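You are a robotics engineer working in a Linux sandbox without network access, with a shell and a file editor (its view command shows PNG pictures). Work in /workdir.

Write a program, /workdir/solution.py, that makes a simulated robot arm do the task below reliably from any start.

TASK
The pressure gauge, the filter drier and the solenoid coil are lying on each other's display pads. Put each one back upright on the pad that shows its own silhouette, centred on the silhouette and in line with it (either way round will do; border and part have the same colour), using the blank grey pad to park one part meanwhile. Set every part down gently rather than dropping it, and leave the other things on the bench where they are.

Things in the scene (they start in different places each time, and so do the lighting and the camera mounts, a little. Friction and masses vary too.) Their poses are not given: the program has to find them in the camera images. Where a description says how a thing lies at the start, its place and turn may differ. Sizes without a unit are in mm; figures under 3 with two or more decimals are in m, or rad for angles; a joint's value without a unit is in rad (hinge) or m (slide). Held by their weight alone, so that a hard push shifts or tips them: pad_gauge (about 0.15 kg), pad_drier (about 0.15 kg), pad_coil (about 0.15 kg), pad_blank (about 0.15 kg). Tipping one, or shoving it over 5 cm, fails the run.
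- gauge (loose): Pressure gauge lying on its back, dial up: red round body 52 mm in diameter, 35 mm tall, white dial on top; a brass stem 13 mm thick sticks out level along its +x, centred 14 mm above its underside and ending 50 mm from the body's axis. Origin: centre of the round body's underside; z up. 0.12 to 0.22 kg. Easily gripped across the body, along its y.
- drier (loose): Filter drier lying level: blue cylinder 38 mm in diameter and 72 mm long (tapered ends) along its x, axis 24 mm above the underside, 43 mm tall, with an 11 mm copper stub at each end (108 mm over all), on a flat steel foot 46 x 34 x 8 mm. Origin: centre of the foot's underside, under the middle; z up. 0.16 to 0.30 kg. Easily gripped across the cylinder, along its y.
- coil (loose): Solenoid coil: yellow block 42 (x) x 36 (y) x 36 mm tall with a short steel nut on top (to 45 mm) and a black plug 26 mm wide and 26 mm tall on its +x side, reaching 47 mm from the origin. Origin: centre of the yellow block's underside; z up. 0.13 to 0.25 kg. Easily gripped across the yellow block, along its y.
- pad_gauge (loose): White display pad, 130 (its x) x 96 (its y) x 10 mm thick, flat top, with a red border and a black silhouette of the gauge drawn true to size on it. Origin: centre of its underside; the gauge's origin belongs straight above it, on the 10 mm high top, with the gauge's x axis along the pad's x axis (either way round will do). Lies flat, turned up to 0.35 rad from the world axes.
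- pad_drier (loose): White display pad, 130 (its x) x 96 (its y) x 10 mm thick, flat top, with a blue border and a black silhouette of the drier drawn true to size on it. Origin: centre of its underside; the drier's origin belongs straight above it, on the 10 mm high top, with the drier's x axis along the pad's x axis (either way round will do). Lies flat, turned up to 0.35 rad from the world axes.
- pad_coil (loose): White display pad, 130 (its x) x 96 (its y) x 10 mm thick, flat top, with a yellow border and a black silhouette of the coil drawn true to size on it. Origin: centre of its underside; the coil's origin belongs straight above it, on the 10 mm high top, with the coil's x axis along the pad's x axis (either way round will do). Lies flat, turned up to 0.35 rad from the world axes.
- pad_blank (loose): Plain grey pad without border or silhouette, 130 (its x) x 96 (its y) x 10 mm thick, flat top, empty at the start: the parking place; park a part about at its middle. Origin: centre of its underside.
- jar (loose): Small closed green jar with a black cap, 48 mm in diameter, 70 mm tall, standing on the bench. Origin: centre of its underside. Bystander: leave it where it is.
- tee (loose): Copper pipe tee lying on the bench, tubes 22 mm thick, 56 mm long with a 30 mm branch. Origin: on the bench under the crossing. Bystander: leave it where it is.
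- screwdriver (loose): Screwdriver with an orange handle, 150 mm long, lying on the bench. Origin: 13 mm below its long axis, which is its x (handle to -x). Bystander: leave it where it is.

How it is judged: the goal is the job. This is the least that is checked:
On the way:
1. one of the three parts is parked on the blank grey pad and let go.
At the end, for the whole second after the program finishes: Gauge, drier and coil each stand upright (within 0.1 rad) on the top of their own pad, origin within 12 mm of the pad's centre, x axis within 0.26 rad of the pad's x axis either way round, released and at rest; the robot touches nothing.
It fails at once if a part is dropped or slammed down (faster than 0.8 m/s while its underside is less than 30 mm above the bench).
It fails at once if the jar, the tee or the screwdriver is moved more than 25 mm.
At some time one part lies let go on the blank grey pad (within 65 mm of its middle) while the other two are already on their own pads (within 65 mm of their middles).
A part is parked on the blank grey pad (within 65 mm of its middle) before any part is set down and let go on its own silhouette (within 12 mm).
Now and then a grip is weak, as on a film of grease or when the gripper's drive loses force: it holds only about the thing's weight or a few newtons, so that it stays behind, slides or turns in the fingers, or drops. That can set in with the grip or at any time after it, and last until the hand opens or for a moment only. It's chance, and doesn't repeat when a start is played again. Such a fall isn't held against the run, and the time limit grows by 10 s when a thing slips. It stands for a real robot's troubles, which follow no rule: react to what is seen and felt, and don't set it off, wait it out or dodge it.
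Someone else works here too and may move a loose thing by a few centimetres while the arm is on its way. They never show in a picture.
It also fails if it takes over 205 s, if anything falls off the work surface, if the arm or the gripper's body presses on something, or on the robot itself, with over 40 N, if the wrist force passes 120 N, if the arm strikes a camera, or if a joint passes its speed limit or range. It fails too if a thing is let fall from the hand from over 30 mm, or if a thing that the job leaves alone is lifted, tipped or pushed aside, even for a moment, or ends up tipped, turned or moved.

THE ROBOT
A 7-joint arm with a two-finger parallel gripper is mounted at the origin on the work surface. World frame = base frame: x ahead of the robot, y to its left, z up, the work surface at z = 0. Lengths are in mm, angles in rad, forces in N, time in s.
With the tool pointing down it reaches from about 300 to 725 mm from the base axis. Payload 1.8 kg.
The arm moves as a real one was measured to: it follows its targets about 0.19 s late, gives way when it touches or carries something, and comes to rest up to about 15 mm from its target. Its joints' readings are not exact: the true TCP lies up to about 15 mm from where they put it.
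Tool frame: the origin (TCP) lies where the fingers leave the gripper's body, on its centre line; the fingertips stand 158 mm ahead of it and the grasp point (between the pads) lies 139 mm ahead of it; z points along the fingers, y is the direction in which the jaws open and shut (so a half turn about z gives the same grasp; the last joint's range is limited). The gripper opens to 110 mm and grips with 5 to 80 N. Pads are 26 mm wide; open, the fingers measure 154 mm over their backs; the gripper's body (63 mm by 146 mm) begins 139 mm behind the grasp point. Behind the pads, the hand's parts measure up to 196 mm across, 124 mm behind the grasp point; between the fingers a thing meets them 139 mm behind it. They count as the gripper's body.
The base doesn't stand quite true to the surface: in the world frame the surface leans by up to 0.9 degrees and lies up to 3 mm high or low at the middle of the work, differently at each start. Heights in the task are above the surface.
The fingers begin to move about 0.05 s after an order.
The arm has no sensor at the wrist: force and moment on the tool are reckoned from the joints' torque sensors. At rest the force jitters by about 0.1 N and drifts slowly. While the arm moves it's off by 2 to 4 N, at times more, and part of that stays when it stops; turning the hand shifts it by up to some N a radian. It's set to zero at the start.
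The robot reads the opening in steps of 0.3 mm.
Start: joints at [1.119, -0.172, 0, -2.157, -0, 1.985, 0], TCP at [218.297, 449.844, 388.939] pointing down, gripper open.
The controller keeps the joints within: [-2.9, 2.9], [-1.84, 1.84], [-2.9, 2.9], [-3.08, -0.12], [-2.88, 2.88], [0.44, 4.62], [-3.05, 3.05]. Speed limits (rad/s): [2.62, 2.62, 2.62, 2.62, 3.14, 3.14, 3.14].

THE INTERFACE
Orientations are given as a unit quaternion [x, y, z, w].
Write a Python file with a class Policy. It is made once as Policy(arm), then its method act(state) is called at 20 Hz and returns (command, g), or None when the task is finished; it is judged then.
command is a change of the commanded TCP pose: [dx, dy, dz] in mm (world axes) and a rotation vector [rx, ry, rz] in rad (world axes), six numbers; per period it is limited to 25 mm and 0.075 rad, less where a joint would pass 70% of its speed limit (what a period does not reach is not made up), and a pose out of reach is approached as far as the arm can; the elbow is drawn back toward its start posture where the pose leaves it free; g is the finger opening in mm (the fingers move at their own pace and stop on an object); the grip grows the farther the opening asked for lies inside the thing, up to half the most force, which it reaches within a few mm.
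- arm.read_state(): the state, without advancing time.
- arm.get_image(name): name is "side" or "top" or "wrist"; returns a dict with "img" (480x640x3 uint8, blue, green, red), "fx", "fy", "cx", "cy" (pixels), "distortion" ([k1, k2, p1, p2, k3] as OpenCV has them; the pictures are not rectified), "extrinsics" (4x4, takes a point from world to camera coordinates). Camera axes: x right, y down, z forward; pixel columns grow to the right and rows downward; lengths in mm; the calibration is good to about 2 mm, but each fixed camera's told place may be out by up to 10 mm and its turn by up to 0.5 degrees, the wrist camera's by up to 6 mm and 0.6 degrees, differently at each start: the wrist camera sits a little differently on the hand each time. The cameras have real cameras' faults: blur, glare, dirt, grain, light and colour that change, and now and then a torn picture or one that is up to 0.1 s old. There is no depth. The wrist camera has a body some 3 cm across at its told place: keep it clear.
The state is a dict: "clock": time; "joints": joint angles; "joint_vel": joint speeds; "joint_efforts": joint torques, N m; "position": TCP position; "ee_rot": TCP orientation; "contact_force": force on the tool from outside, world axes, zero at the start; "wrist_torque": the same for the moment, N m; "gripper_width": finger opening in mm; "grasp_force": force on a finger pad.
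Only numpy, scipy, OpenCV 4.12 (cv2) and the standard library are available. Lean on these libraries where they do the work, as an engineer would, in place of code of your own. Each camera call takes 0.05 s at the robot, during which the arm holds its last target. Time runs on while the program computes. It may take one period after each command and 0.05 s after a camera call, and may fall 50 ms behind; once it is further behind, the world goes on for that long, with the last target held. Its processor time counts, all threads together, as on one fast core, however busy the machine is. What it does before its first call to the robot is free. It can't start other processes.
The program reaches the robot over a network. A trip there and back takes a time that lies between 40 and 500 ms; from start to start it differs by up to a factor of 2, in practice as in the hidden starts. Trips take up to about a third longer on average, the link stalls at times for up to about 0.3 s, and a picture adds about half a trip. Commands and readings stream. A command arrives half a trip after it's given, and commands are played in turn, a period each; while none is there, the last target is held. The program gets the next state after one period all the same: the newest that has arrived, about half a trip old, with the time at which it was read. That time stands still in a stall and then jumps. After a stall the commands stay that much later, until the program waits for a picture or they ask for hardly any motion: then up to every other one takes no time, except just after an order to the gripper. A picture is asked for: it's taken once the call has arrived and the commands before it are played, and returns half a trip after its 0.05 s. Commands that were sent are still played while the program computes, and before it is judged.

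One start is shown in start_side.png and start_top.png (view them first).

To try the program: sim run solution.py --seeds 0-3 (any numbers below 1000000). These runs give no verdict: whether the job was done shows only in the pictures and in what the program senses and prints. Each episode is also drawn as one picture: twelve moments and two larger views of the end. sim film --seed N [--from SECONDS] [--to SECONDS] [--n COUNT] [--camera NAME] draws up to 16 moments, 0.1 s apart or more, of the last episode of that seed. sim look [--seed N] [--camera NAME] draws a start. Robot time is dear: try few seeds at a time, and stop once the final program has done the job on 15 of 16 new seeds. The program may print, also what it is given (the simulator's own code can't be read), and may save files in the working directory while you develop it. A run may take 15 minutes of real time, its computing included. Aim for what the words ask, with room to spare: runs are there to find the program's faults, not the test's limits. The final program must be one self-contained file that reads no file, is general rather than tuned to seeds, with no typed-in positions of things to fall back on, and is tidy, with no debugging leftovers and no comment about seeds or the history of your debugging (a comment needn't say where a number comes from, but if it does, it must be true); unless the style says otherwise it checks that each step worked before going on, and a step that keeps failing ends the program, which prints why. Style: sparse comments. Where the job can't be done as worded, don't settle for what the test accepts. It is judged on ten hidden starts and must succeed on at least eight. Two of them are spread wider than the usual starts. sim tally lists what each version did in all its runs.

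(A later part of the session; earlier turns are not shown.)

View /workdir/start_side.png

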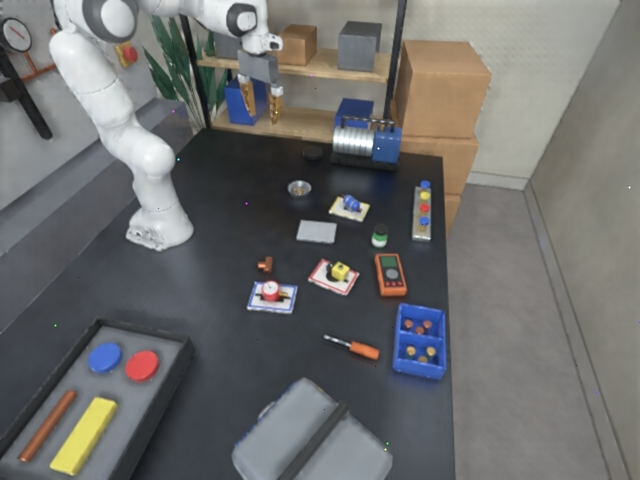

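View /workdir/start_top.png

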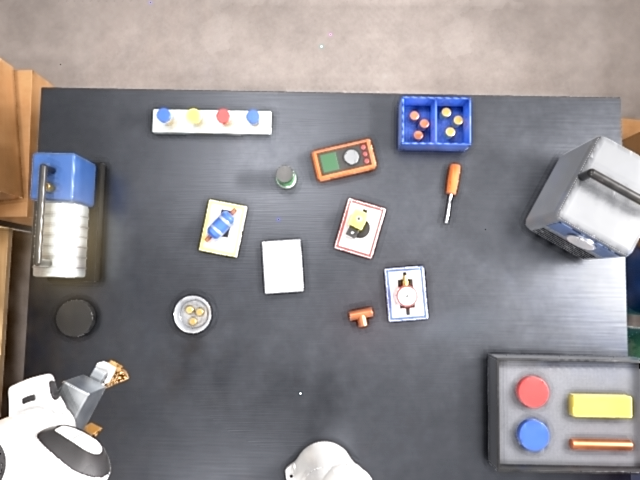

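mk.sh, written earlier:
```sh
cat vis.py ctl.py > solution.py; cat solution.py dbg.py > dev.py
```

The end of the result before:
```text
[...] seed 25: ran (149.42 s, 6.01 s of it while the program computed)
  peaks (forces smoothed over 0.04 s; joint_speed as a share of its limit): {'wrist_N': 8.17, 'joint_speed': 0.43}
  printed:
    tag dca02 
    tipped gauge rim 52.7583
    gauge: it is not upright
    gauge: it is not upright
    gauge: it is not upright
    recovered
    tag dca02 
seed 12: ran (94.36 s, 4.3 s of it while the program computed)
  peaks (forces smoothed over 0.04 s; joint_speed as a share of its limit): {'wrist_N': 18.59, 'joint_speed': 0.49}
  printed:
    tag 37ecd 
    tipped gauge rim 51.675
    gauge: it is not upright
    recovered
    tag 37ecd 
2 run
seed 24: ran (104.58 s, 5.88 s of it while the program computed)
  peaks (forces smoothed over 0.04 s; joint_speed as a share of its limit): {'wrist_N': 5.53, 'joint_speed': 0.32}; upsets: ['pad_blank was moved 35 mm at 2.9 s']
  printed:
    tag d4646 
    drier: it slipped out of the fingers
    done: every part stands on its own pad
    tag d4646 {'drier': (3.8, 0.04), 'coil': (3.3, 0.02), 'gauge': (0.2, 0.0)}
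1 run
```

```bash
cd /workdir; grep -v "fit_mount\|fit_jar\|fit_pad" d/r_dca02.txt | awk '$1>52' | cut -c1-135 | head -64; grep -B14 -A8 "FAIL" d/r_d4646.txt | cut -c1-135; grep "coil" old/r_d613e.txt d/r_d613e.txt | head -5
```

View /workdir/start_top.png

```text
 52.76 TIPPED
 52.76 transfer ['gauge', 'blank']
 52.76 locate ['gauge']
 56.06   look 22 [ 546.47 -304.52  102.83    0.03   -0.02    0.01] err [ 0.37  4.05 -2.29  0.01] F [-1.82  2.97  2.59] w 109.9 0.0
 56.06     fit_fallen gauge [ 520.15 -322.22   40.05    2.17    0.42    1.57] q=0.85
 56.06 pick ['gauge']
 56.06 stand_up ['gauge']
 58.88   look 23 [ 535.63 -317.34  124.02   -0.95   -0.01   -0.01] err [ 1.05 -5.01 -6.03  0.02] F [0.51 0.77 1.54] w 53.0 0.0
 60.53   look 24 [ 529.05 -311.18   87.7    -0.96    0.02   -0.02] err [-5.53  1.14  2.65  0.01] F [-1.13  0.93  2.93] w 53.0 0.0
 62.34   look 25 [ 533.05 -311.89   40.21   -0.97    0.     -0.  ] err [-1.53  0.44  1.16  0.  ] F [-1.87  0.41  2.44] w 53.0 0.0
 63.42   look 26 [ 534.41 -312.24   39.75   -0.97    0.     -0.  ] err [-0.18  0.08  2.71  0.  ] F [-2.47  0.72  2.52] w 53.0 0.0
 64.57   look 27 [ 534.49 -312.17   39.75   -0.97    0.      0.  ] err [-0.09  0.15  2.7   0.  ] F [-2.78  0.76  3.49] w 32.9 40.0
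 68.71   look 28 [ 533.54 -312.71   58.21   -0.98    0.01    0.69] err [-5.4  -3.36 -8.71 -0.01] F [-0.43  0.8  -0.39] w 32.9 40.0
 70.66   look 29 [ 534.54 -303.16   40.52   -0.96    0.01    0.72] err [-4.39  6.18  1.6   0.01] F [-0.71 -0.32  1.28] w 32.9 40.0
 71.78   look 30 [ 535.12 -302.81   40.21   -0.96    0.01    0.73] err [-3.82  6.54  6.29  0.01] F [-0.96 -0.19  3.6 ] w 32.9 40.0
 72.88   look 31 [ 535.79 -302.65   39.97   -0.96    0.01    0.73] err [-3.15  6.69 11.05  0.01] F [-1.87 -0.23  5.72] w 32.9 39.9
 74.97 locate ['gauge']
 78.55   look 32 [ 535.51 -299.13  102.95   -0.96   -0.      0.02] err [-0.21  3.78 -2.14  0.01] F [-0.52  1.2   1.27] w 109.9 0.0
 78.55     fit_fallen gauge [ 532.64 -317.41   49.13   -1.72    0.      3.14] q=0.96
 78.55 pick ['gauge']
 78.55 stand_up ['gauge']
 82.50   look 33 [ 533.18 -332.57  103.2    -1.1     0.55    0.01] err [-12.63  11.96  -4.44   0.01] F [-0.72  0.33  2.11] w 69.9 0.0
 84.16   look 34 [ 530.48 -327.21   64.87   -1.11    0.58   -0.  ] err [ 0.    0.   -0.22  0.  ] F [-1.61  2.41  2.63] w 69.9 0.0
 86.00   look 35 [ 540.31 -326.41   31.55   -1.13    0.55   -0.  ] err [  9.1  -11.95   4.93  -0.01] F [-1.24  2.09  6.99] w 69.9 0.0
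 87.24   look 36 [ 526.91 -310.66   18.27   -1.14    0.6    -0.02] err [-3.82  2.81 -6.67 -0.03] F [-1.28  0.85  3.39] w 69.9 0.4
 88.29   look 37 [ 527.04 -310.78   18.37   -1.14    0.6    -0.02] err [-3.69  2.68 -6.57 -0.02] F [-1.9   1.13  3.92] w 49.0 40.2
 94.08   look 38 [ 538.83 -327.19   44.59   -1.11   -0.6    -0.01] err [ 4.28 -5.83 -9.35  0.01] F [-1.33  0.7  -0.75] w 49.0 39.9
 96.04   look 39 [ 532.9  -323.19   34.28   -1.12   -0.6    -0.  ] err [-1.65 -1.83  8.33  0.  ] F [-2.03  2.22  6.23] w 49.0 40.0
 98.09 locate ['gauge']
101.21   look 40 [ 531.74 -321.02  101.96   -1.13   -0.05   -0.  ] err [ 0.96 -7.1  -3.11 -0.01] F [-2.37  1.91  0.99] w 109.9 0.0
101.21     fit_fallen gauge [ 514.77 -295.03   40.29    0.43    0.42    1.57] q=0.89
101.21 pick ['gauge']
101.21 stand_up ['gauge']
104.90   look 41 [ 528.59 -312.83  123.4     0.42   -0.02   -0.  ] err [ 6.53 -1.89 -6.89 -0.01] F [-0.57  0.47  0.14] w 53.0 0.0
106.58   look 42 [ 519.25 -306.93   87.74    0.42   -0.      0.02] err [-2.8   4.01  2.45 -0.01] F [-1.67  1.38  2.78] w 53.0 0.0
108.35   look 43 [ 522.09 -308.34   40.14    0.43   -0.01    0.01] err [ 0.03  2.6   0.85 -0.  ] F [-2.48  0.3   1.33] w 53.0 0.0
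109.45   look 44 [ 522.97 -309.49   40.      0.43   -0.01    0.  ] err [ 0.92  1.45  2.71 -0.  ] F [-1.86  0.94  1.21] w 53.0 0.0
110.44   look 45 [ 522.96 -309.74   39.99    0.43   -0.      0.  ] err [ 0.9  1.2  2.7 -0. ] F [-2.02  1.2   2.29] w 32.9 39.9
114.57   look 46 [ 530.41 -309.77   53.09    0.45   -0.02   -0.69] err [  6.16   5.97 -13.57   0.03] F [-0.23  0.92 -0.87] w 32.9 39.9
116.42   look 47 [ 523.92 -313.41   43.27    0.44   -0.01   -0.72] err [-0.33  2.33  4.61  0.01] F [-0.77  1.84  3.86] w 32.9 39.9
118.42 locate ['gauge']
122.06   look 48 [ 524.34 -314.19  101.97    0.42   -0.02   -0.01] err [ 1.48  0.09 -3.07 -0.01] F [-1.55  1.24  1.33] w 109.9 0.0
122.06     fit_fallen gauge [ 520.16 -303.62   14.62    2.21    0.      0.  ] q=0.98
122.06 pick ['gauge']
124.99   look 49 [ 519.51 -308.26   64.45   -0.9     0.      0.01] err [-0.05 -5.44  2.83  0.03] F [-0.26  0.38  2.22] w 74.0 0.0
124.99     fit_fallen gauge [ 520.64 -302.1    14.62    1.02    0.      0.  ] q=0.98
128.94   look 50 [ 527.03 -291.03   60.89    0.98   -0.02    0.01] err [ 5.86 10.21 -0.72 -0.04] F [-1.55  0.49  1.84] w 74.0 0.0
128.94     fit_fallen gauge [ 521.08 -303.24   14.62    2.23    0.      0.  ] q=0.96
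132.80   look 51 [ 514.52 -312.62   60.64   -0.88    0.01   -0.  ] err [ -5.95 -10.18  -0.98   0.04] F [-0.81  1.66  1.7 ] w 74.0 0.0
132.80     fit_fallen gauge [ 520.8  -302.27   14.62    2.21    0.      0.  ] q=0.98
134.49   look 52 [ 521.58 -300.34   60.27   -0.93    0.01    0.  ] err [ 1.38  1.12 -1.35 -0.  ] F [-1.81 -0.47  1.14] w 74.0 0.0
134.49     fit_fallen gauge [ 521.2  -301.98   14.62    2.22    0.      0.  ] q=0.98
136.44   look 53 [ 521.58 -297.95   21.61   -0.93    0.02    0.  ] err [ 0.98  3.23 -0.01 -0.01] F [-1.72 -0.54  1.62] w 74.0 0.0
137.44   look 54 [ 521.9  -297.87   21.54   -0.93    0.02    0.01] err [ 1.31  3.32 -0.07 -0.01] F [-1.65 -0.16  3.39] w 49.2 40.0
137.44     fit_held gauge inhand [ 2.27 -0.   -6.86 -3.12  0.    0.  ]
137.44 carry ['gauge', 'blank']
140.31   look 55 [ 547.61 -304.45   67.85   -0.01   -0.04    0.01] err [ 4.25  4.51 -6.13 -0.02] F [-2.12  1.06  1.03] w 48.4 28.5
140.31 set_down ['gauge', 'blank']
141.82   look 56 [ 538.57 -306.36   42.38    0.01    0.      0.01] err [-2.08  2.57 -1.1   0.01] F [-1.43  1.17  0.65] w 48.4 28.5
144.18   look 57 [ 538.78 -308.26   22.      0.02    0.01    0.01] err [-1.7   0.34  6.52  0.01] F [-3.    0.76  3.6 ] w 48.4 28.5
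145.31   look 58 [ 539.53 -308.81   21.48    0.02    0.01    0.  ] err [-0.95 -0.22 11.    0.01] F [-3.53  1.2   5.55] w 48.7 28.5
145.66 locate ['gauge']
147.68   look 59 [ 548.25 -312.25  103.01    0.02   -0.03   -0.01] err [ 6.33 -3.44 -2.1  -0.01] F [-1.23  0.42  1.1 ] w 109.9 0.0
147.68     fit_part gauge [ 543.68 -309.32   14.35   -3.09    0.      0.  ] q=0.94
 30.43 locate ['drier']
 32.39     fit_mount [ 3.79 -3.52  4.33]
 32.39   look 15 [687.52  -8.59 107.04   0.21  -0.01  -0.02] err [-2.   -6.36 -3.07 -0.01] F [-0.7   1.55  0.48] w 109.9 0.0
 32.39     fit_pad [704.54 -13.6   20.99  -0.07   0.     0.  ]
 32.39     fit_part drier [689.22  -2.07  20.99   0.22   0.     0.  ] q=0.86
 32.39 pick ['drier']
 33.89   look 16 [682.73  -1.08  75.99   0.22   0.02   0.  ] err [-6.49  0.99 -0.    0.  ] F [-0.8   2.63  0.67] w 60.1 0.0
 33.89     fit_pad [704.21 -13.23  20.13  -0.07   0.     0.  ]
 33.89     fit_part drier [688.94  -0.84  20.99   0.22   0.     0.  ] q=0.86
 35.83   look 17 [691.64  -0.07  29.59   0.22   0.01  -0.  ] err [2.7  0.77 1.61 0.  ] F [-0.83  1.94  0.75] w 60.1 0.0
 36.86   look 18 [691.73   0.03  29.61   0.22   0.01  -0.  ] err [2.79 0.87 1.63 0.  ] F [-0.8   1.96  0.49] w 36.4 4.9
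 38.23   look 19 [691.75   0.26  29.62   0.22   0.01   0.  ] err [2.81 1.1  1.63 0.  ] F [-0.74  1.88  0.51] w 36.4 5.6
 38.23     fit_held drier inhand [-4.33  0.   -8.66  0.    0.    0.  ]
 38.23 carry ['drier', 'drier']
 39.33 FAIL carry it slipped out of the fingers
 39.63 locate ['drier']
 40.90   look 20 [693.14  -1.61 108.36   0.22  -0.01  -0.  ] err [-2.08 -1.7  -1.77 -0.  ] F [-1.46  0.52 -0.28] w 109.9 0.0
 40.90     fit_pad [704.55 -13.65  20.9   -0.07   0.     0.  ]
 40.90     fit_fallen drier [689.47  -1.58  20.9    0.23   0.     0.  ] q=0.85
 40.90 pick ['drier']
 42.42   look 21 [686.9   -1.59  74.97   0.22   0.02   0.01] err [-2.56 -0.01 -0.93 -0.01] F [-0.38  1.7   1.32] w 60.1 0.0
 42.42     fit_pad [704.06 -13.18  19.54  -0.07   0.     0.  ]
 42.42     fit_fallen drier [688.84  -1.47  20.9    0.22   0.     0.  ] q=0.86
old/r_d613e.txt: 10.23     fit_part coil [473.26   6.44  16.5    1.22   0.     0.  ] q=0.97
old/r_d613e.txt: 10.23     fit_part coil [541.59 249.92  14.57   1.3    0.     0.  ] q=0.61
old/r_d613e.txt: 10.23 transfer ['coil', 'blank']
old/r_d613e.txt: 10.23 locate ['coil']
old/r_d613e.txt: 13.18     fit_part coil [472.82   7.47  16.87   1.23   0.     0.  ] q=0.98
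```

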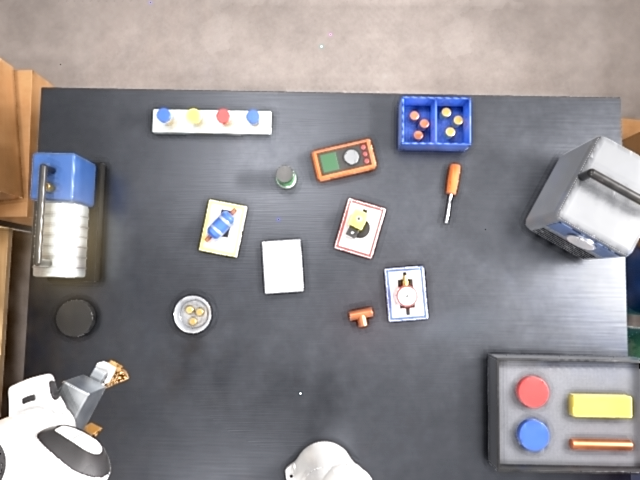

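```bash
cd /workdir && cat mk.sh && wc -l vis.py ctl.py && cat -n vis.py
```

```bash
cd /workdir && cat -n ctl.py | sed -n 1,330p
```

```bash
cd /workdir && cat -n ctl.py | sed -n 330,700p; cat dbg.py; sim tally
```

```text
cat vis.py ctl.py > solution.py; cat solution.py dbg.py > dev.py
cat dev.py drop.py > devdrop.py
cat dev.py drop2.py > devtip.py
  520 vis.py
  536 ctl.py
 1056 total
     1	"""Put the gauge, the drier and the coil back on their own display pads.
     2	
     3	Lengths are in mm. Poses are 4x4 matrices in the frame that the joint readings give;
     4	whatever is to be touched is measured with the wrist camera from close by, so that the
     5	readings' error cancels.
     6	"""
     7	from dataclasses import dataclass, replace
     8	from functools import cached_property
     9	from itertools import permutations, product
    10	
    11	import cv2
    12	import numpy as np
    13	from numpy.linalg import inv
    14	from scipy.optimize import least_squares, minimize
    15	from scipy.spatial.transform import Rotation
    16	
    17	cv2.setNumThreads(1)
    18	
    19	PERIOD = 0.05
    20	TRIES = 3
    21	PAD_HALF = np.array([65.0, 48.0])
    22	PAD_THICK = 10.0
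    23	JAR_RADIUS, JAR_TOP = 24.0, 70.0
    24	PART_TOP, CLUTTER_TOP = 55.0, 40.0
    25	TIP = 158.0
    26	FINGER_HALF = 12.7
    27	FINGER_TAPER = 0.44
    28	FINGER_THICK = 23.0  # at the height of the jar's top
    29	OPEN = 110.0
    30	PLAY = 22.0  # how much wider than a part the fingers come down
    31	SQUEEZE = 16.0
    32	GRIP_HEIGHT = 7.0  # fingertips above a part's underside
    33	PIVOT = 15.0  # middle of the fingers' contact above their tips
    34	MAX_TILT = 0.58
    35	TRAVEL = 100.0  # fingertips above the bench
    36	REACH = 735.0
    37	FIRM = 25.0  # N on a finger
    38	SEEN, EXPECTED = 0.45, 0.25  # least match quality of a part: anywhere, and where it is known to be
    39	
    40	
    41	def pose(xyz=(0, 0, 0), yaw=0.0, pitch=0.0, roll=0.0):
    42	    T = np.eye(4)
    43	    T[:3, :3] = Rotation.from_euler("ZYX", (yaw, pitch, roll)).as_matrix()
    44	    T[:3, 3] = xyz
    45	    return T
    46	
    47	
    48	def apply(T, points):
    49	    return points @ T[:3, :3].T + T[:3, 3]
    50	
    51	
    52	def yaw_of(T):
    53	    return np.arctan2(T[1, 0], T[0, 0])
    54	
    55	
    56	def nudged(T, x, y, yaw=0.0):
    57	    """A pose shifted level and turned about the vertical through its origin."""
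    58	    return pose(T[:3, 3] + (x, y, 0), yaw) @ pose(-T[:3, 3]) @ T
    59	
    60	
    61	def wrap(angle, period=2 * np.pi):
    62	    return (angle + period / 2) % period - period / 2
    63	
    64	
    65	def distance(a, b):
    66	    return np.hypot(*(a[:2, 3] - b[:2, 3]))
    67	
    68	
    69	def is_over(T, pad, margin=0.0):
    70	    return bool((np.abs((inv(pad) @ T)[:2, 3]) < PAD_HALF + margin).all())
    71	
    72	
    73	def box(xs, ys, zs):
    74	    return np.array(list(product(xs, ys, zs)), float)
    75	
    76	
    77	def rings_z(*rings):
    78	    a = np.linspace(0, 2 * np.pi, 28, endpoint=False)
    79	    return np.vstack([np.c_[r * np.cos(a), r * np.sin(a), np.full_like(a, z)] for z, r in rings])
    80	
    81	
    82	def rings_x(height, *rings):
    83	    return rings_z(*rings)[:, [2, 0, 1]] + (0, 0, height)
    84	
    85	
    86	@dataclass
    87	class Model:
    88	    colour: str
    89	    body: np.ndarray  # convex
    90	    attachments: list  # (convex points, look, plane that parts them from the body)
    91	    width: float
    92	    balance: float = 0.0  # where along x to grip
    93	    vivid: float = 14.0  # least strength of its colour, even under glare
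    94	    bands: int = 1  # pixels across bare bands that interrupt its colour
    95	    trust: float = 1.0  # weight of the body's colour: steep glossy sides mirror the pad
    96	
    97	    @property
    98	    def pieces(self):
    99	        return [self.body] + [points for points, _, _ in self.attachments]
   100	
   101	    @property
   102	    def middle(self):
   103	        return self.body.mean(0)
   104	
   105	    def heights(self, T):
   106	        return apply(T, np.vstack(self.pieces))[:, 2]
   107	
   108	    def resting(self, turn, xyz):
   109	        """The pose, turned so, with the body's middle above a point and the lowest point at its height."""
   110	        return pose(xyz - np.r_[apply(turn, self.middle)[:2], self.heights(turn).min()]) @ turn
   111	
   112	
   113	PARTS = {
   114	    "gauge": Model("red", rings_z((0, 26), (35, 26)), [
   115	        (rings_x(14, (26, 6.5), (50, 6)), "brass", (1, 0, 0, -26)),
   116	        (rings_z((35, 26)), "top", (0, 0, 1, -35)),
   117	        (rings_z((35, 22.5)), "plain", (0, 0, 1, -35))], width=52, balance=1, trust=0.25),
   118	    "drier": Model("blue", rings_x(24, (-36, 11), (-29, 19), (29, 19), (36, 11)), [
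   119	        (box((-23, 23), (-17, 17), (0, 8)), "steel", (0, 0, -1, 8)),
   120	        (rings_x(24, (36, 5.5), (54, 5.5)), "copper", (1, 0, 0, -36)),
   121	        (rings_x(24, (-36, 5.5), (-54, 5.5)), "copper", (-1, 0, 0, -36))], width=38, vivid=50, bands=15),
   122	    "coil": Model("yellow", box((-21, 21), (-18, 18), (0, 36)), [
   123	        (box((21, 47), (-13, 13), (4, 30)), "dark", (1, 0, 0, -21)),
   124	        (rings_z((31, 2.5)) + (34, 0, 0), "screw", (0, 0, 1, -31)),
   125	        (box((-21, 21), (-18, 18), (36,)), "top", (0, 0, 1, -36)),
   126	        (rings_z((36, 8.5), (45, 7.5)), "plain", (0, 0, 1, -36))], width=36, balance=5, trust=0.35),
   127	}
   128	# How a fallen part may lie. The drier looks much the same on its side: that is felt in the grip instead.
   129	LIES = {
   130	    "gauge": [pose(), pose(roll=np.pi)] + [pose(pitch=np.pi / 2) @ pose(yaw=spin) for spin in (-1.15, 1.15)],
   131	    "drier": [pose()],
   132	    "coil": [pose(), pose(roll=np.pi)] + [pose(pitch=np.pi / 2) @ pose(yaw=k * np.pi / 2) for k in range(4)],
   133	}
   134	JAR = Model("green", rings_z((32, JAR_RADIUS), (58, JAR_RADIUS)), [
   135	    (rings_z((58, JAR_RADIUS), (JAR_TOP, JAR_RADIUS - 4)), "plain", (0, 0, 1, -58))], width=48)
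   136	
   137	
   138	def chroma(img, colour):
   139	    b, g, r = np.moveaxis(img.astype(np.float32), -1, 0)
   140	    if colour == "red":
   141	        return r - g - 2 * np.abs(g - b)
   142	    if colour == "green":
   143	        return g - np.maximum(r, b)
   144	    if colour == "blue":
   145	        return b - r - 0.5 * np.maximum(r - g, 0)
   146	    if colour == "copper":
   147	        return r - b
   148	    if colour == "brass":
   149	        return np.minimum(r - b, 2 * (g - b))
   150	    return np.minimum(r, g) - b - 0.7 * np.maximum(r - g, 0)
   151	
   152	
   153	def sample(img, pixels, mode=cv2.INTER_LINEAR, outside=0):
   154	    return cv2.remap(img, pixels.astype(np.float32), None, mode, borderValue=outside)
   155	
   156	
   157	class View:
   158	    """A picture with its camera model and a mask of the pixels that the hand hides."""
   159	
   160	    def __init__(self, shot):
   161	        self.img = cv2.GaussianBlur(shot["img"], (0, 0), 0.8)
   162	        self.extrinsics = np.array(shot["extrinsics"], float)
   163	        self.focal = np.array([shot["fx"], shot["fy"]])
   164	        self.centre = np.array([shot["cx"], shot["cy"]])
   165	        self.k1, self.k2 = shot["distortion"][:2]
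   166	        self.hidden = np.zeros(self.img.shape[:2], bool)
   167	
   168	    @property
   169	    def eye(self):
   170	        return -self.extrinsics[:3, :3].T @ self.extrinsics[:3, 3]
   171	
   172	    def project(self, points):
   173	        q = apply(self.extrinsics, points)
   174	        n = q[..., :2] / np.maximum(q[..., 2:], 1.0)
   175	        r2 = np.minimum((n * n).sum(-1, keepdims=True), 2.0)
   176	        return n * (1 + self.k1 * r2 + self.k2 * r2 * r2) * self.focal + self.centre
   177	
   178	    def mask(self, T, pieces, margin=0):
   179	        """The pixels that convex pieces cover, grown by a margin."""
   180	        canvas = np.zeros(self.hidden.shape, np.uint8)
   181	        for points in pieces:
   182	            cv2.fillConvexPoly(canvas, cv2.convexHull(np.round(self.project(apply(T, points))).astype(np.int32)), 1)
   183	        grow = cv2.dilate if margin > 0 else cv2.erode
   184	        return grow(canvas, np.ones((2 * abs(margin) + 1,) * 2)) > 0
   185	
   186	    def hide_hand(self, tool, opening):
   187	        span = (-FINGER_HALF, FINGER_HALF)
   188	        finger = np.vstack([box(span, (0, 2), (TIP,)), box(span, (0, 2 + FINGER_TAPER * 128), (TIP - 128,))])
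   189	        finger[:, 1] += opening / 2
   190	        self.hidden = self.mask(tool, [finger, finger * (1, -1, 1), box((-30, 24), (-90, 90), (0,))], 3)
   191	
   192	    def border(self, pad):
   193	        outer, inner = (box(*np.outer(PAD_HALF - inset, (-1, 1)), (0,)) for inset in (1, 10.5))
   194	        return self.mask(pad, [outer]) & ~self.mask(pad, [inner])
   195	
   196	
   197	def is_clear(hidden, pixels):
   198	    return sample(hidden.astype(np.uint8), pixels, cv2.INTER_NEAREST, outside=1) == 0
   199	
   200	
   201	def fit_edges(view, signal, hidden, outline, start, spread, reaches):
   202	    """Fit outline(params) -> (edge points, points just inside) to inward rises of the signal.
   203	
   204	    Returns the parameters and, per point, whether it is in sight and whether it lies on an edge.
   205	    """
   206	    params = start = np.array(start, float)
   207	    for reach in reaches:
   208	        edge, inside = map(view.project, outline(params))
   209	        normal = inside - edge
   210	        normal /= np.linalg.norm(normal, axis=1, keepdims=True)
   211	        steps = np.arange(-reach, reach + 0.01, 0.25)
   212	        pixels = edge[:, None] + steps[None, :, None] * normal[:, None]
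   213	        rise = (sample(signal, pixels + normal[:, None], cv2.INTER_CUBIC)
   214	                - sample(signal, pixels - normal[:, None], cv2.INTER_CUBIC))
   215	        seen = is_clear(hidden, pixels).all(1)
   216	        if seen.sum() < 12:
   217	            return params, seen, np.zeros_like(seen)
   218	        found = edge + steps[rise.argmax(1), None] * normal
   219	        used = seen & (rise.max(1) >= max(0.25 * np.percentile(rise.max(1)[seen], 75), 2))
   220	
   221	        def gaps(p):
   222	            return ((view.project(outline(p)[0]) - found) * normal).sum(1)
   223	
   224	        change = least_squares(lambda u: np.r_[gaps(start + u * spread)[used], u], (params - start) / spread,
   225	                               loss="cauchy", f_scale=max(reach / 5, 0.6), max_nfev=15).x
   226	        params = start + change * spread
   227	    return params, seen, used & (np.abs(gaps(params)) < 1.2)
   228	
   229	
   230	def fit_mount(view, tool, opening):
   231	    """The shift of the hand, in its own axes, that puts the fingers where the picture shows them."""
   232	    lines = []
   233	    for side in (-1, 1):
   234	        y = side * opening / 2
   235	        for back in np.linspace(5, 55, 15):
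   236	            lines.append(((FINGER_HALF, y + side * (1 + FINGER_TAPER * back), TIP - back), (-1, -0.5 * side, 0)))
   237	            lines.append(((-FINGER_HALF, y, TIP - back), (0.7, side, 0)))
   238	        lines += [((x, y, TIP), (0, side, 0)) for x in np.linspace(-8, 8, 15)]
   239	    edge, inward = np.moveaxis(np.array(lines), 1, 0)
   240	
   241	    def outline(shift):
   242	        return apply(tool, edge + shift), apply(tool, edge + inward + shift)
   243	
   244	    shift, _, on_edge = fit_edges(view, chroma(view.img, "copper"), view.hidden, outline,
   245	                                  np.zeros(3), 6.0, (20, 10, 5, 4))
   246	    return shift if on_edge.mean() > 0.5 and np.abs(shift).max() < 11 else None
   247	
   248	
   249	def pad_outline(T, inset=0.0):
   250	    """Points round a pad's top, side by side: -x, +x, -y, +y."""
   251	    along = np.linspace(-0.88, 0.88, 24)
   252	    unit = np.vstack([np.c_[along, np.full_like(along, s)][:, ::order] for order in (-1, 1) for s in (-1, 1)])
   253	    xy = unit * PAD_HALF - inset * np.trunc(unit)
   254	    return apply(T, np.c_[xy, np.zeros(len(xy))])
   255	
   256	
   257	def pad_peaks(view, hidden, X, Y, z, yaws, allowed, apart, count):
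   258	    """The allowed cells of a grid where a bright pad-sized rectangle fits best, as (score, pose)."""
   259	    step = X[1, 0] - X[0, 0]
   260	    half = int(np.hypot(*PAD_HALF) / step) + 2
   261	    pixels = view.project(np.dstack([X, Y, np.full_like(X, z)]))
   262	    flat = cv2.GaussianBlur(sample(view.img, pixels).max(2).astype(np.float32), (0, 0), 1.0)
   263	    clear = cv2.erode(is_clear(hidden, pixels).astype(np.float32), np.ones((3, 3)))
   264	    slope = np.dstack(np.gradient(flat)) * clear[..., None]
   265	    size = np.linalg.norm(slope, axis=2)
   266	    slope /= (size + np.percentile(size, 92) + 0.3)[..., None]
   267	    scores = np.zeros((len(yaws), *X.shape))
   268	    for score, yaw in zip(scores, yaws):
   269	        T = pose(yaw=yaw)
   270	        cells = np.round(pad_outline(T)[:, :2] / step).astype(int) + half
   271	        for axis, sides in enumerate(cells.reshape(2, 2, -1, 2)):
   272	            kernel = np.zeros((2 * half + 1,) * 2, np.float32)
   273	            for sign, side in zip((1, -1), sides):
   274	                np.add.at(kernel, tuple(side.T), sign / len(cells))
   275	            score += cv2.filter2D(np.float32(slope @ T[:2, axis]), -1, kernel, borderType=cv2.BORDER_CONSTANT)
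   276	    best, peaks = np.where(allowed, scores.max(0), -1), []
   277	    for _ in range(count):
   278	        i, j = np.unravel_index(best.argmax(), best.shape)
   279	        peaks.append((best[i, j], pose((X[i, j], Y[i, j], z), yaws[scores[:, i, j].argmax()])))
   280	        best[np.hypot(X - X[i, j], Y - Y[i, j]) < apart] = -1
   281	    return peaks
   282	
   283	
   284	def pad_candidates(view, count):
   285	    """The likeliest pads about the arm in a fixed camera's picture, as (score, pose)."""
   286	    X, Y = np.mgrid[150:870:3.0, -690:690:3.0]
   287	    return pad_peaks(view, view.hidden, X, Y, PAD_THICK, np.arange(-0.6, 0.61, 0.1), np.hypot(X, Y) < 790, 85, count)
   288	
   289	
   290	def fit_pad(view, hidden, guess, reach, z_spread, key=None):
   291	    """The pose of the top of a pad within reach of the guess, with the named pad's border if any; or None."""
   292	    x, y, z = guess[:3, 3]
   293	    dx, dy = np.mgrid[-reach - 85:reach + 86:3.0, -reach - 85:reach + 86:3.0]
   294	    yaws = yaw_of(guess) + np.arange(-0.4, 0.41, 0.08)
   295	    peaks = pad_peaks(view, hidden, x + dx, y + dy, z, yaws, np.hypot(dx, dy) < reach, 7, 3)
   296	    brightness = np.float32(view.img.max(2))
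   297	
   298	    def outline(p):
   299	        return [pad_outline(pose(p[:3], p[3]), inset) for inset in (0, 1)]
   300	
   301	    for start in [T for _, T in peaks] + [guess]:
   302	        p, seen, on_edge = fit_edges(view, brightness, hidden, outline, (*start[:3, 3], yaw_of(start)),
   303	                                     np.array([30, 30, z_spread, 0.3]), (10, 5, 3))
   304	        if on_edge.sum() < 0.7 * seen.sum() or np.sort(on_edge.reshape(4, -1).sum(1))[1] < 5:
   305	            continue
   306	        pad = pose(p[:3], p[3])
   307	        colours = border_colours(view, hidden, pad)
   308	        looks_like = max(colours, key=colours.get)
   309	        washed_out = looks_like == "blank" and distance(pad, guess) < 5
   310	        if key in (None, looks_like) or washed_out:
   311	            return pad
   312	    return None
   313	
   314	
   315	def border_colours(view, hidden, pad):
   316	    """For each pad's name, the evidence that the border seen is that pad's."""
   317	    rings = view.project(np.stack([pad_outline(pad, inset) for inset in (5, 13)]))
   318	    colours = sample(view.img, rings)[:, is_clear(hidden, rings).all(0)]
   319	    evidence = {name: np.median(-np.diff(chroma(colours, model.colour), axis=0)) if colours.size else 0
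   320	                for name, model in PARTS.items()}
   321	    return {**evidence, "blank": 9}
   322	
   323	
   324	class Matcher:
   325	    """Scores poses of a model by drawing it over colour maps of a window of the picture.
   326	
   327	    The model's own colour is not counted on the border of its home pad, which has that colour too.
   328	    """
   329	
   330	    def __init__(self, view, model, home, guess, reach):
   331	        self.view, self.model = view, model
   332	        span = (-reach - 60, reach + 60)
   333	        corners = view.project(guess[:3, 3] + box(span, span, (20,)))
   334	        size = view.img.shape[1::-1]
   335	        self.corner = np.clip(corners.min(0), 0, np.subtract(size, 8)).astype(int)
   336	        far = np.clip(corners.max(0), self.corner + 8, size).astype(int)
   337	        window = np.s_[self.corner[1]:far[1], self.corner[0]:far[0]]
   338	        self.img = img = view.img[window]
   339	        self.clear = np.float32(~view.hidden[window])
   340	        self.counted = self.clear if home is None else self.clear * ~view.border(home)[window]
   341	
   342	        def vote(values, full):
   343	            return np.float32(2 * np.clip(values / full, 0, 1) - 1) * self.clear
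   344	
   345	        def tint(colour):
   346	            values = chroma(img, colour)
   347	            return (values - max(np.median(values), 0)) * self.clear
   348	
   349	        own = cv2.morphologyEx(tint(model.colour) * self.counted, cv2.MORPH_CLOSE, np.ones((model.bands,) * 2))
   350	        full = np.clip(0.6 * np.percentile(own, 99), model.vivid, 70)
   351	        self.coloured = vote(own, full) * self.counted
   352	        self.maps = {"body": model.trust * self.coloured}
   353	        for _, look, _ in model.attachments:
   354	            if look in ("brass", "copper"):
   355	                metal = tint(look)
   356	                self.maps[look] = vote(metal, np.clip(0.7 * np.percentile(metal, 99.7), 12, 70))
   357	            elif look == "dark":
   358	                grey = np.float32(img.max(2))
   359	                dark, bright = np.percentile(grey, (10, 95))
   360	                self.maps[look] = 0.4 * vote(bright - grey, 0.8 * (bright - dark) + 1)
   361	            elif look == "screw":
   362	                self.maps[look] = -8 * self.maps["dark"]
   363	            elif look in ("top", "plain"):
   364	                self.maps[look] = self.coloured if look == "top" else -0.3 * self.coloured
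   365	        self.labels = {look: i + 1 for i, look in enumerate(dict.fromkeys((*self.maps, "steel")))}
   366	
   367	    def draw(self, T):
   368	        eye = np.r_[(self.view.eye - T[:3, 3]) @ T[:3, :3], 1]
   369	        layers = [(0, self.model.body, "body")]
   370	        layers += [(np.sign(eye @ plane), points, look) for points, look, plane in self.model.attachments]
   371	        canvas = np.zeros(self.clear.shape, np.uint8)
   372	        for _, points, look in sorted(layers, key=lambda layer: layer[0]):
   373	            pixels = np.round(16 * (self.view.project(apply(T, points)) - self.corner)).astype(np.int32)
   374	            cv2.fillConvexPoly(canvas, cv2.convexHull(pixels), self.labels[look], shift=4)
   375	        return canvas
   376	
   377	    def score(self, T):
   378	        canvas = self.draw(T)
   379	        x, y, w, h = cv2.boundingRect(canvas)
   380	        cut = np.s_[y:y + h, x:x + w]
   381	        return sum(float(votes[cut][canvas[cut] == self.labels[look]].sum()) for look, votes in self.maps.items())
   382	
   383	    def quality(self, T):
   384	        """How much more of the model's colour there is where it is drawn than just round it, up to 1."""
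   385	        canvas = self.draw(T)
   386	        drawn = self.model.trust * (canvas == self.labels["body"]) + (canvas == self.labels.get("top", -1))
   387	        if (drawn * self.counted).sum() < 0.4 * drawn.sum() + 30:
   388	            return 0.0
   389	        near, far = (cv2.dilate(canvas, np.ones((k, k))) > 0 for k in (5, 17))
   390	        inside, outside = (area[self.coloured > 0].sum() / ((area * self.counted).sum() + 1)
   391	                           for area in (drawn, far & ~near))
   392	        return float(inside - outside)
   393	
   394	    def outline_score(self, T):
   395	        """How well the drawing's outlines follow edges in the picture."""
   396	        canvas = self.draw(T)
   397	        canvas[canvas == self.labels.get("top", -1)] = self.labels["body"]
   398	        return self.edges[cv2.morphologyEx(canvas, cv2.MORPH_GRADIENT, np.ones((3, 3))) > 0].sum()
   399	
   400	    def likeness(self, T):
   401	        """A score that compares different ways of lying."""
   402	        coloured = np.isin(self.draw(T), (self.labels["body"], self.labels.get("top", -1)))
   403	        return self.coloured[coloured].sum() + self.outline_score(T)
   404	
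   405	    @cached_property
   406	    def edges(self):
   407	        level = np.log(np.float32(self.img).mean(2) + 20)
   408	        slope = cv2.dilate(np.hypot(*np.gradient(level)), np.ones((2, 2)))
   409	        return (2 * np.clip(slope / (6 * np.median(slope) + 0.012), 0, 1) - 1) * self.clear
   410	
   411	    def slide(self, T):
   412	        """Shift a pose level to where its drawing matches best in the window; returns (score, pose)."""
   413	        canvas = self.draw(T)[::3, ::3]
   414	        x, y, w, h = cv2.boundingRect(canvas)
   415	        if w == 0:
   416	            return -np.inf, T
   417	        cut = canvas[y:y + h, x:x + w]
   418	        layers = [(votes, cut == self.labels[look]) for look, votes in self.maps.items()]
   419	        layers.append((0.2 * (self.clear - 1), cut > 0))  # so that it does not hide behind the hand
   420	        match = sum(cv2.matchTemplate(np.ascontiguousarray(votes[::3, ::3]), np.float32(shape), cv2.TM_CCORR)
   421	                    for votes, shape in layers)
   422	        _, best, _, at = cv2.minMaxLoc(match)
   423	        pixels = self.view.project(T[:3, 3] + (0, 0, 25) + np.eye(3, k=-1))
   424	        shift = np.linalg.solve((pixels[1:] - pixels[0]).T, 3.0 * np.subtract(at, (x, y)))
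   425	        return best, pose((*shift, 0)) @ T
   426	
   427	    def refine(self, place, steps):
   428	        """Maximise the score of place(params) from zeros, with first trial steps; returns (score, pose)."""
   429	        simplex = np.eye(len(steps) + 1, len(steps), k=-1)
   430	        best = minimize(lambda p: -self.score(place(p * steps)), simplex[0], method="Nelder-Mead",
   431	                        options=dict(initial_simplex=simplex, xatol=0.06, fatol=np.inf, maxfev=40 * len(steps)))
   432	        return -best.fun, place(best.x * steps)
   433	
   434	
   435	def best_of(fits):
   436	    return max(fits, key=lambda fit: fit[0])
   437	
   438	
   439	def fit_lying(matcher, lie, xyz, count):
   440	    """The best few fits, as (score, pose), of a model that lies in a given way at the height of a point."""
   441	    turns = [matcher.slide(matcher.model.resting(pose(yaw=yaw) @ lie, xyz)) for yaw in np.arange(24) * np.pi / 12]
   442	    scores = np.array([score for score, _ in turns])
   443	    peaks = np.flatnonzero((scores >= np.roll(scores, 1)) & (scores >= np.roll(scores, -1)))
   444	    starts = [turns[i][1] for i in peaks[np.argsort(-scores[peaks])][:count]]
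   445	    return [matcher.refine(lambda p: nudged(T, *p), (3, 3, 0.12)) for T in starts]
   446	
   447	
   448	def fit_part(view, name, home, guess, reach):
   449	    """The pose and match quality of a part standing at the guess's height, within reach of it."""
   450	    matcher = Matcher(view, PARTS[name], home, guess, reach)
   451	    fits = fit_lying(matcher, pose(), guess[:3, 3], 3)
   452	    _, T = best_of((score + 0.5 * matcher.outline_score(T), T) for score, T in fits)
   453	    return T, matcher.quality(T)
   454	
   455	
   456	def fit_fallen(view, name, home, guess, reach):
   457	    """As fit_part, for a part that may be lying on any side."""
   458	    matcher = Matcher(view, replace(PARTS[name], trust=0.7), home, guess, reach)
   459	    fits = [T for lie in LIES[name] for _, T in fit_lying(matcher, lie, guess[:3, 3], 4)]
   460	    T = max(fits, key=matcher.likeness)
   461	    return T, matcher.quality(T)
   462	
   463	
   464	def fit_jar(view, centre):
   465	    """The pose of the jar near a place on the bench, or None."""
   466	    matcher = Matcher(view, JAR, None, centre, 130)
   467	    starts = [matcher.slide(pose(centre[:3, 3] + (x, y, 0)))[1] for x, y in product((-90, 110), (-110, 110))]
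   468	    _, T = best_of(matcher.refine(lambda p: nudged(T, *p), (6, 6)) for T in starts)
   469	    return T if matcher.quality(T) > 0.6 else None
   470	
   471	
   472	def fit_held(view, name, home, hand, held, loose=False):
   473	    """The pose in the hand of a part that is held about so; if loose, it may have slid or tipped there."""
   474	    matcher = Matcher(view, PARTS[name], home, hand @ held, 30)
   475	    spin = name == "gauge"  # flat or long sides keep the others in line with the fingers
   476	
   477	    def moved(x, yaw, z=0.0, pitch=0.0):
   478	        return hand @ pose((x, 0, PIVOT + z), 0, pitch) @ pose((0, 0, -PIVOT)) @ held @ pose(yaw=spin * yaw)
   479	
   480	    if loose:
   481	        score, T = best_of(matcher.refine(lambda p: moved(p[0], p[1], p[2] + z), (4, 0.1, 8)) for z in (0, -18))
   482	        tipped_score, tipped = best_of(
   483	            matcher.refine(lambda p: moved(p[0], p[1], p[2] - 6, p[3] + pitch), (4, 0.1, 8, 0.15))
   484	            for pitch in (-1.2, -0.8, -0.4, 0.4, 0.8, 1.2))
   485	        T = tipped if tipped_score > score + 0.1 * abs(score) else T
   486	    else:
   487	        _, T = matcher.refine(lambda p: moved(*p), (2, 0.08))
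   488	    return inv(hand) @ T
   489	
   490	
   491	def fit_rolled_drier(view, home, below):
   492	    """The pose of the drier lying on either side between closed fingers, above a pose on the surface."""
   493	    model = PARTS["drier"]
   494	    matcher = Matcher(view, model, home, below, 30)
   495	    sides = [below @ model.resting(pose(roll=side * 1.48), np.array([0, -2.5 * side, 0])) for side in (-1, 1)]
   496	    return max(sides, key=matcher.score)
   497	
   498	
   499	class Snapshot:
   500	    """How a part looks in the fingers, to tell later whether it has moved there."""
   501	    SEARCH = 30
   502	
   503	    def __init__(self, view, name, T):
   504	        upper = [points[points[:, 2] > 8] for points in PARTS[name].pieces if points[:, 2].max() > 8]
   505	        mask = np.uint8(view.mask(T, upper, -2) & ~view.hidden)
   506	        x, y, w, h = cv2.boundingRect(mask)
   507	        self.mask = mask[y:y + h, x:x + w]
   508	        self.window = np.s_[y:y + h + 2 * self.SEARCH, x:x + w + 2 * self.SEARCH]
   509	        self.patch = self.detail(view)[self.SEARCH:-self.SEARCH, self.SEARCH:-self.SEARCH]
   510	
   511	    def detail(self, view):
   512	        padded = cv2.copyMakeBorder(view.img, *[self.SEARCH] * 4, cv2.BORDER_REPLICATE)
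   513	        level = np.log(np.float32(padded[self.window]) + 25)
   514	        level -= cv2.GaussianBlur(level, (0, 0), 5)
   515	        return level / np.sqrt(cv2.GaussianBlur((level * level).mean(2), (0, 0), 8) + 1e-3)[..., None]
   516	
   517	    def matches(self, view):
   518	        match = cv2.matchTemplate(self.detail(view), self.patch, cv2.TM_CCOEFF_NORMED, mask=self.mask)
   519	        _, best, _, at = cv2.minMaxLoc(np.nan_to_num(match, posinf=0))
   520	        return best > 0.3 and (np.abs(np.subtract(at, self.SEARCH)) <= (6, 3)).all()
```

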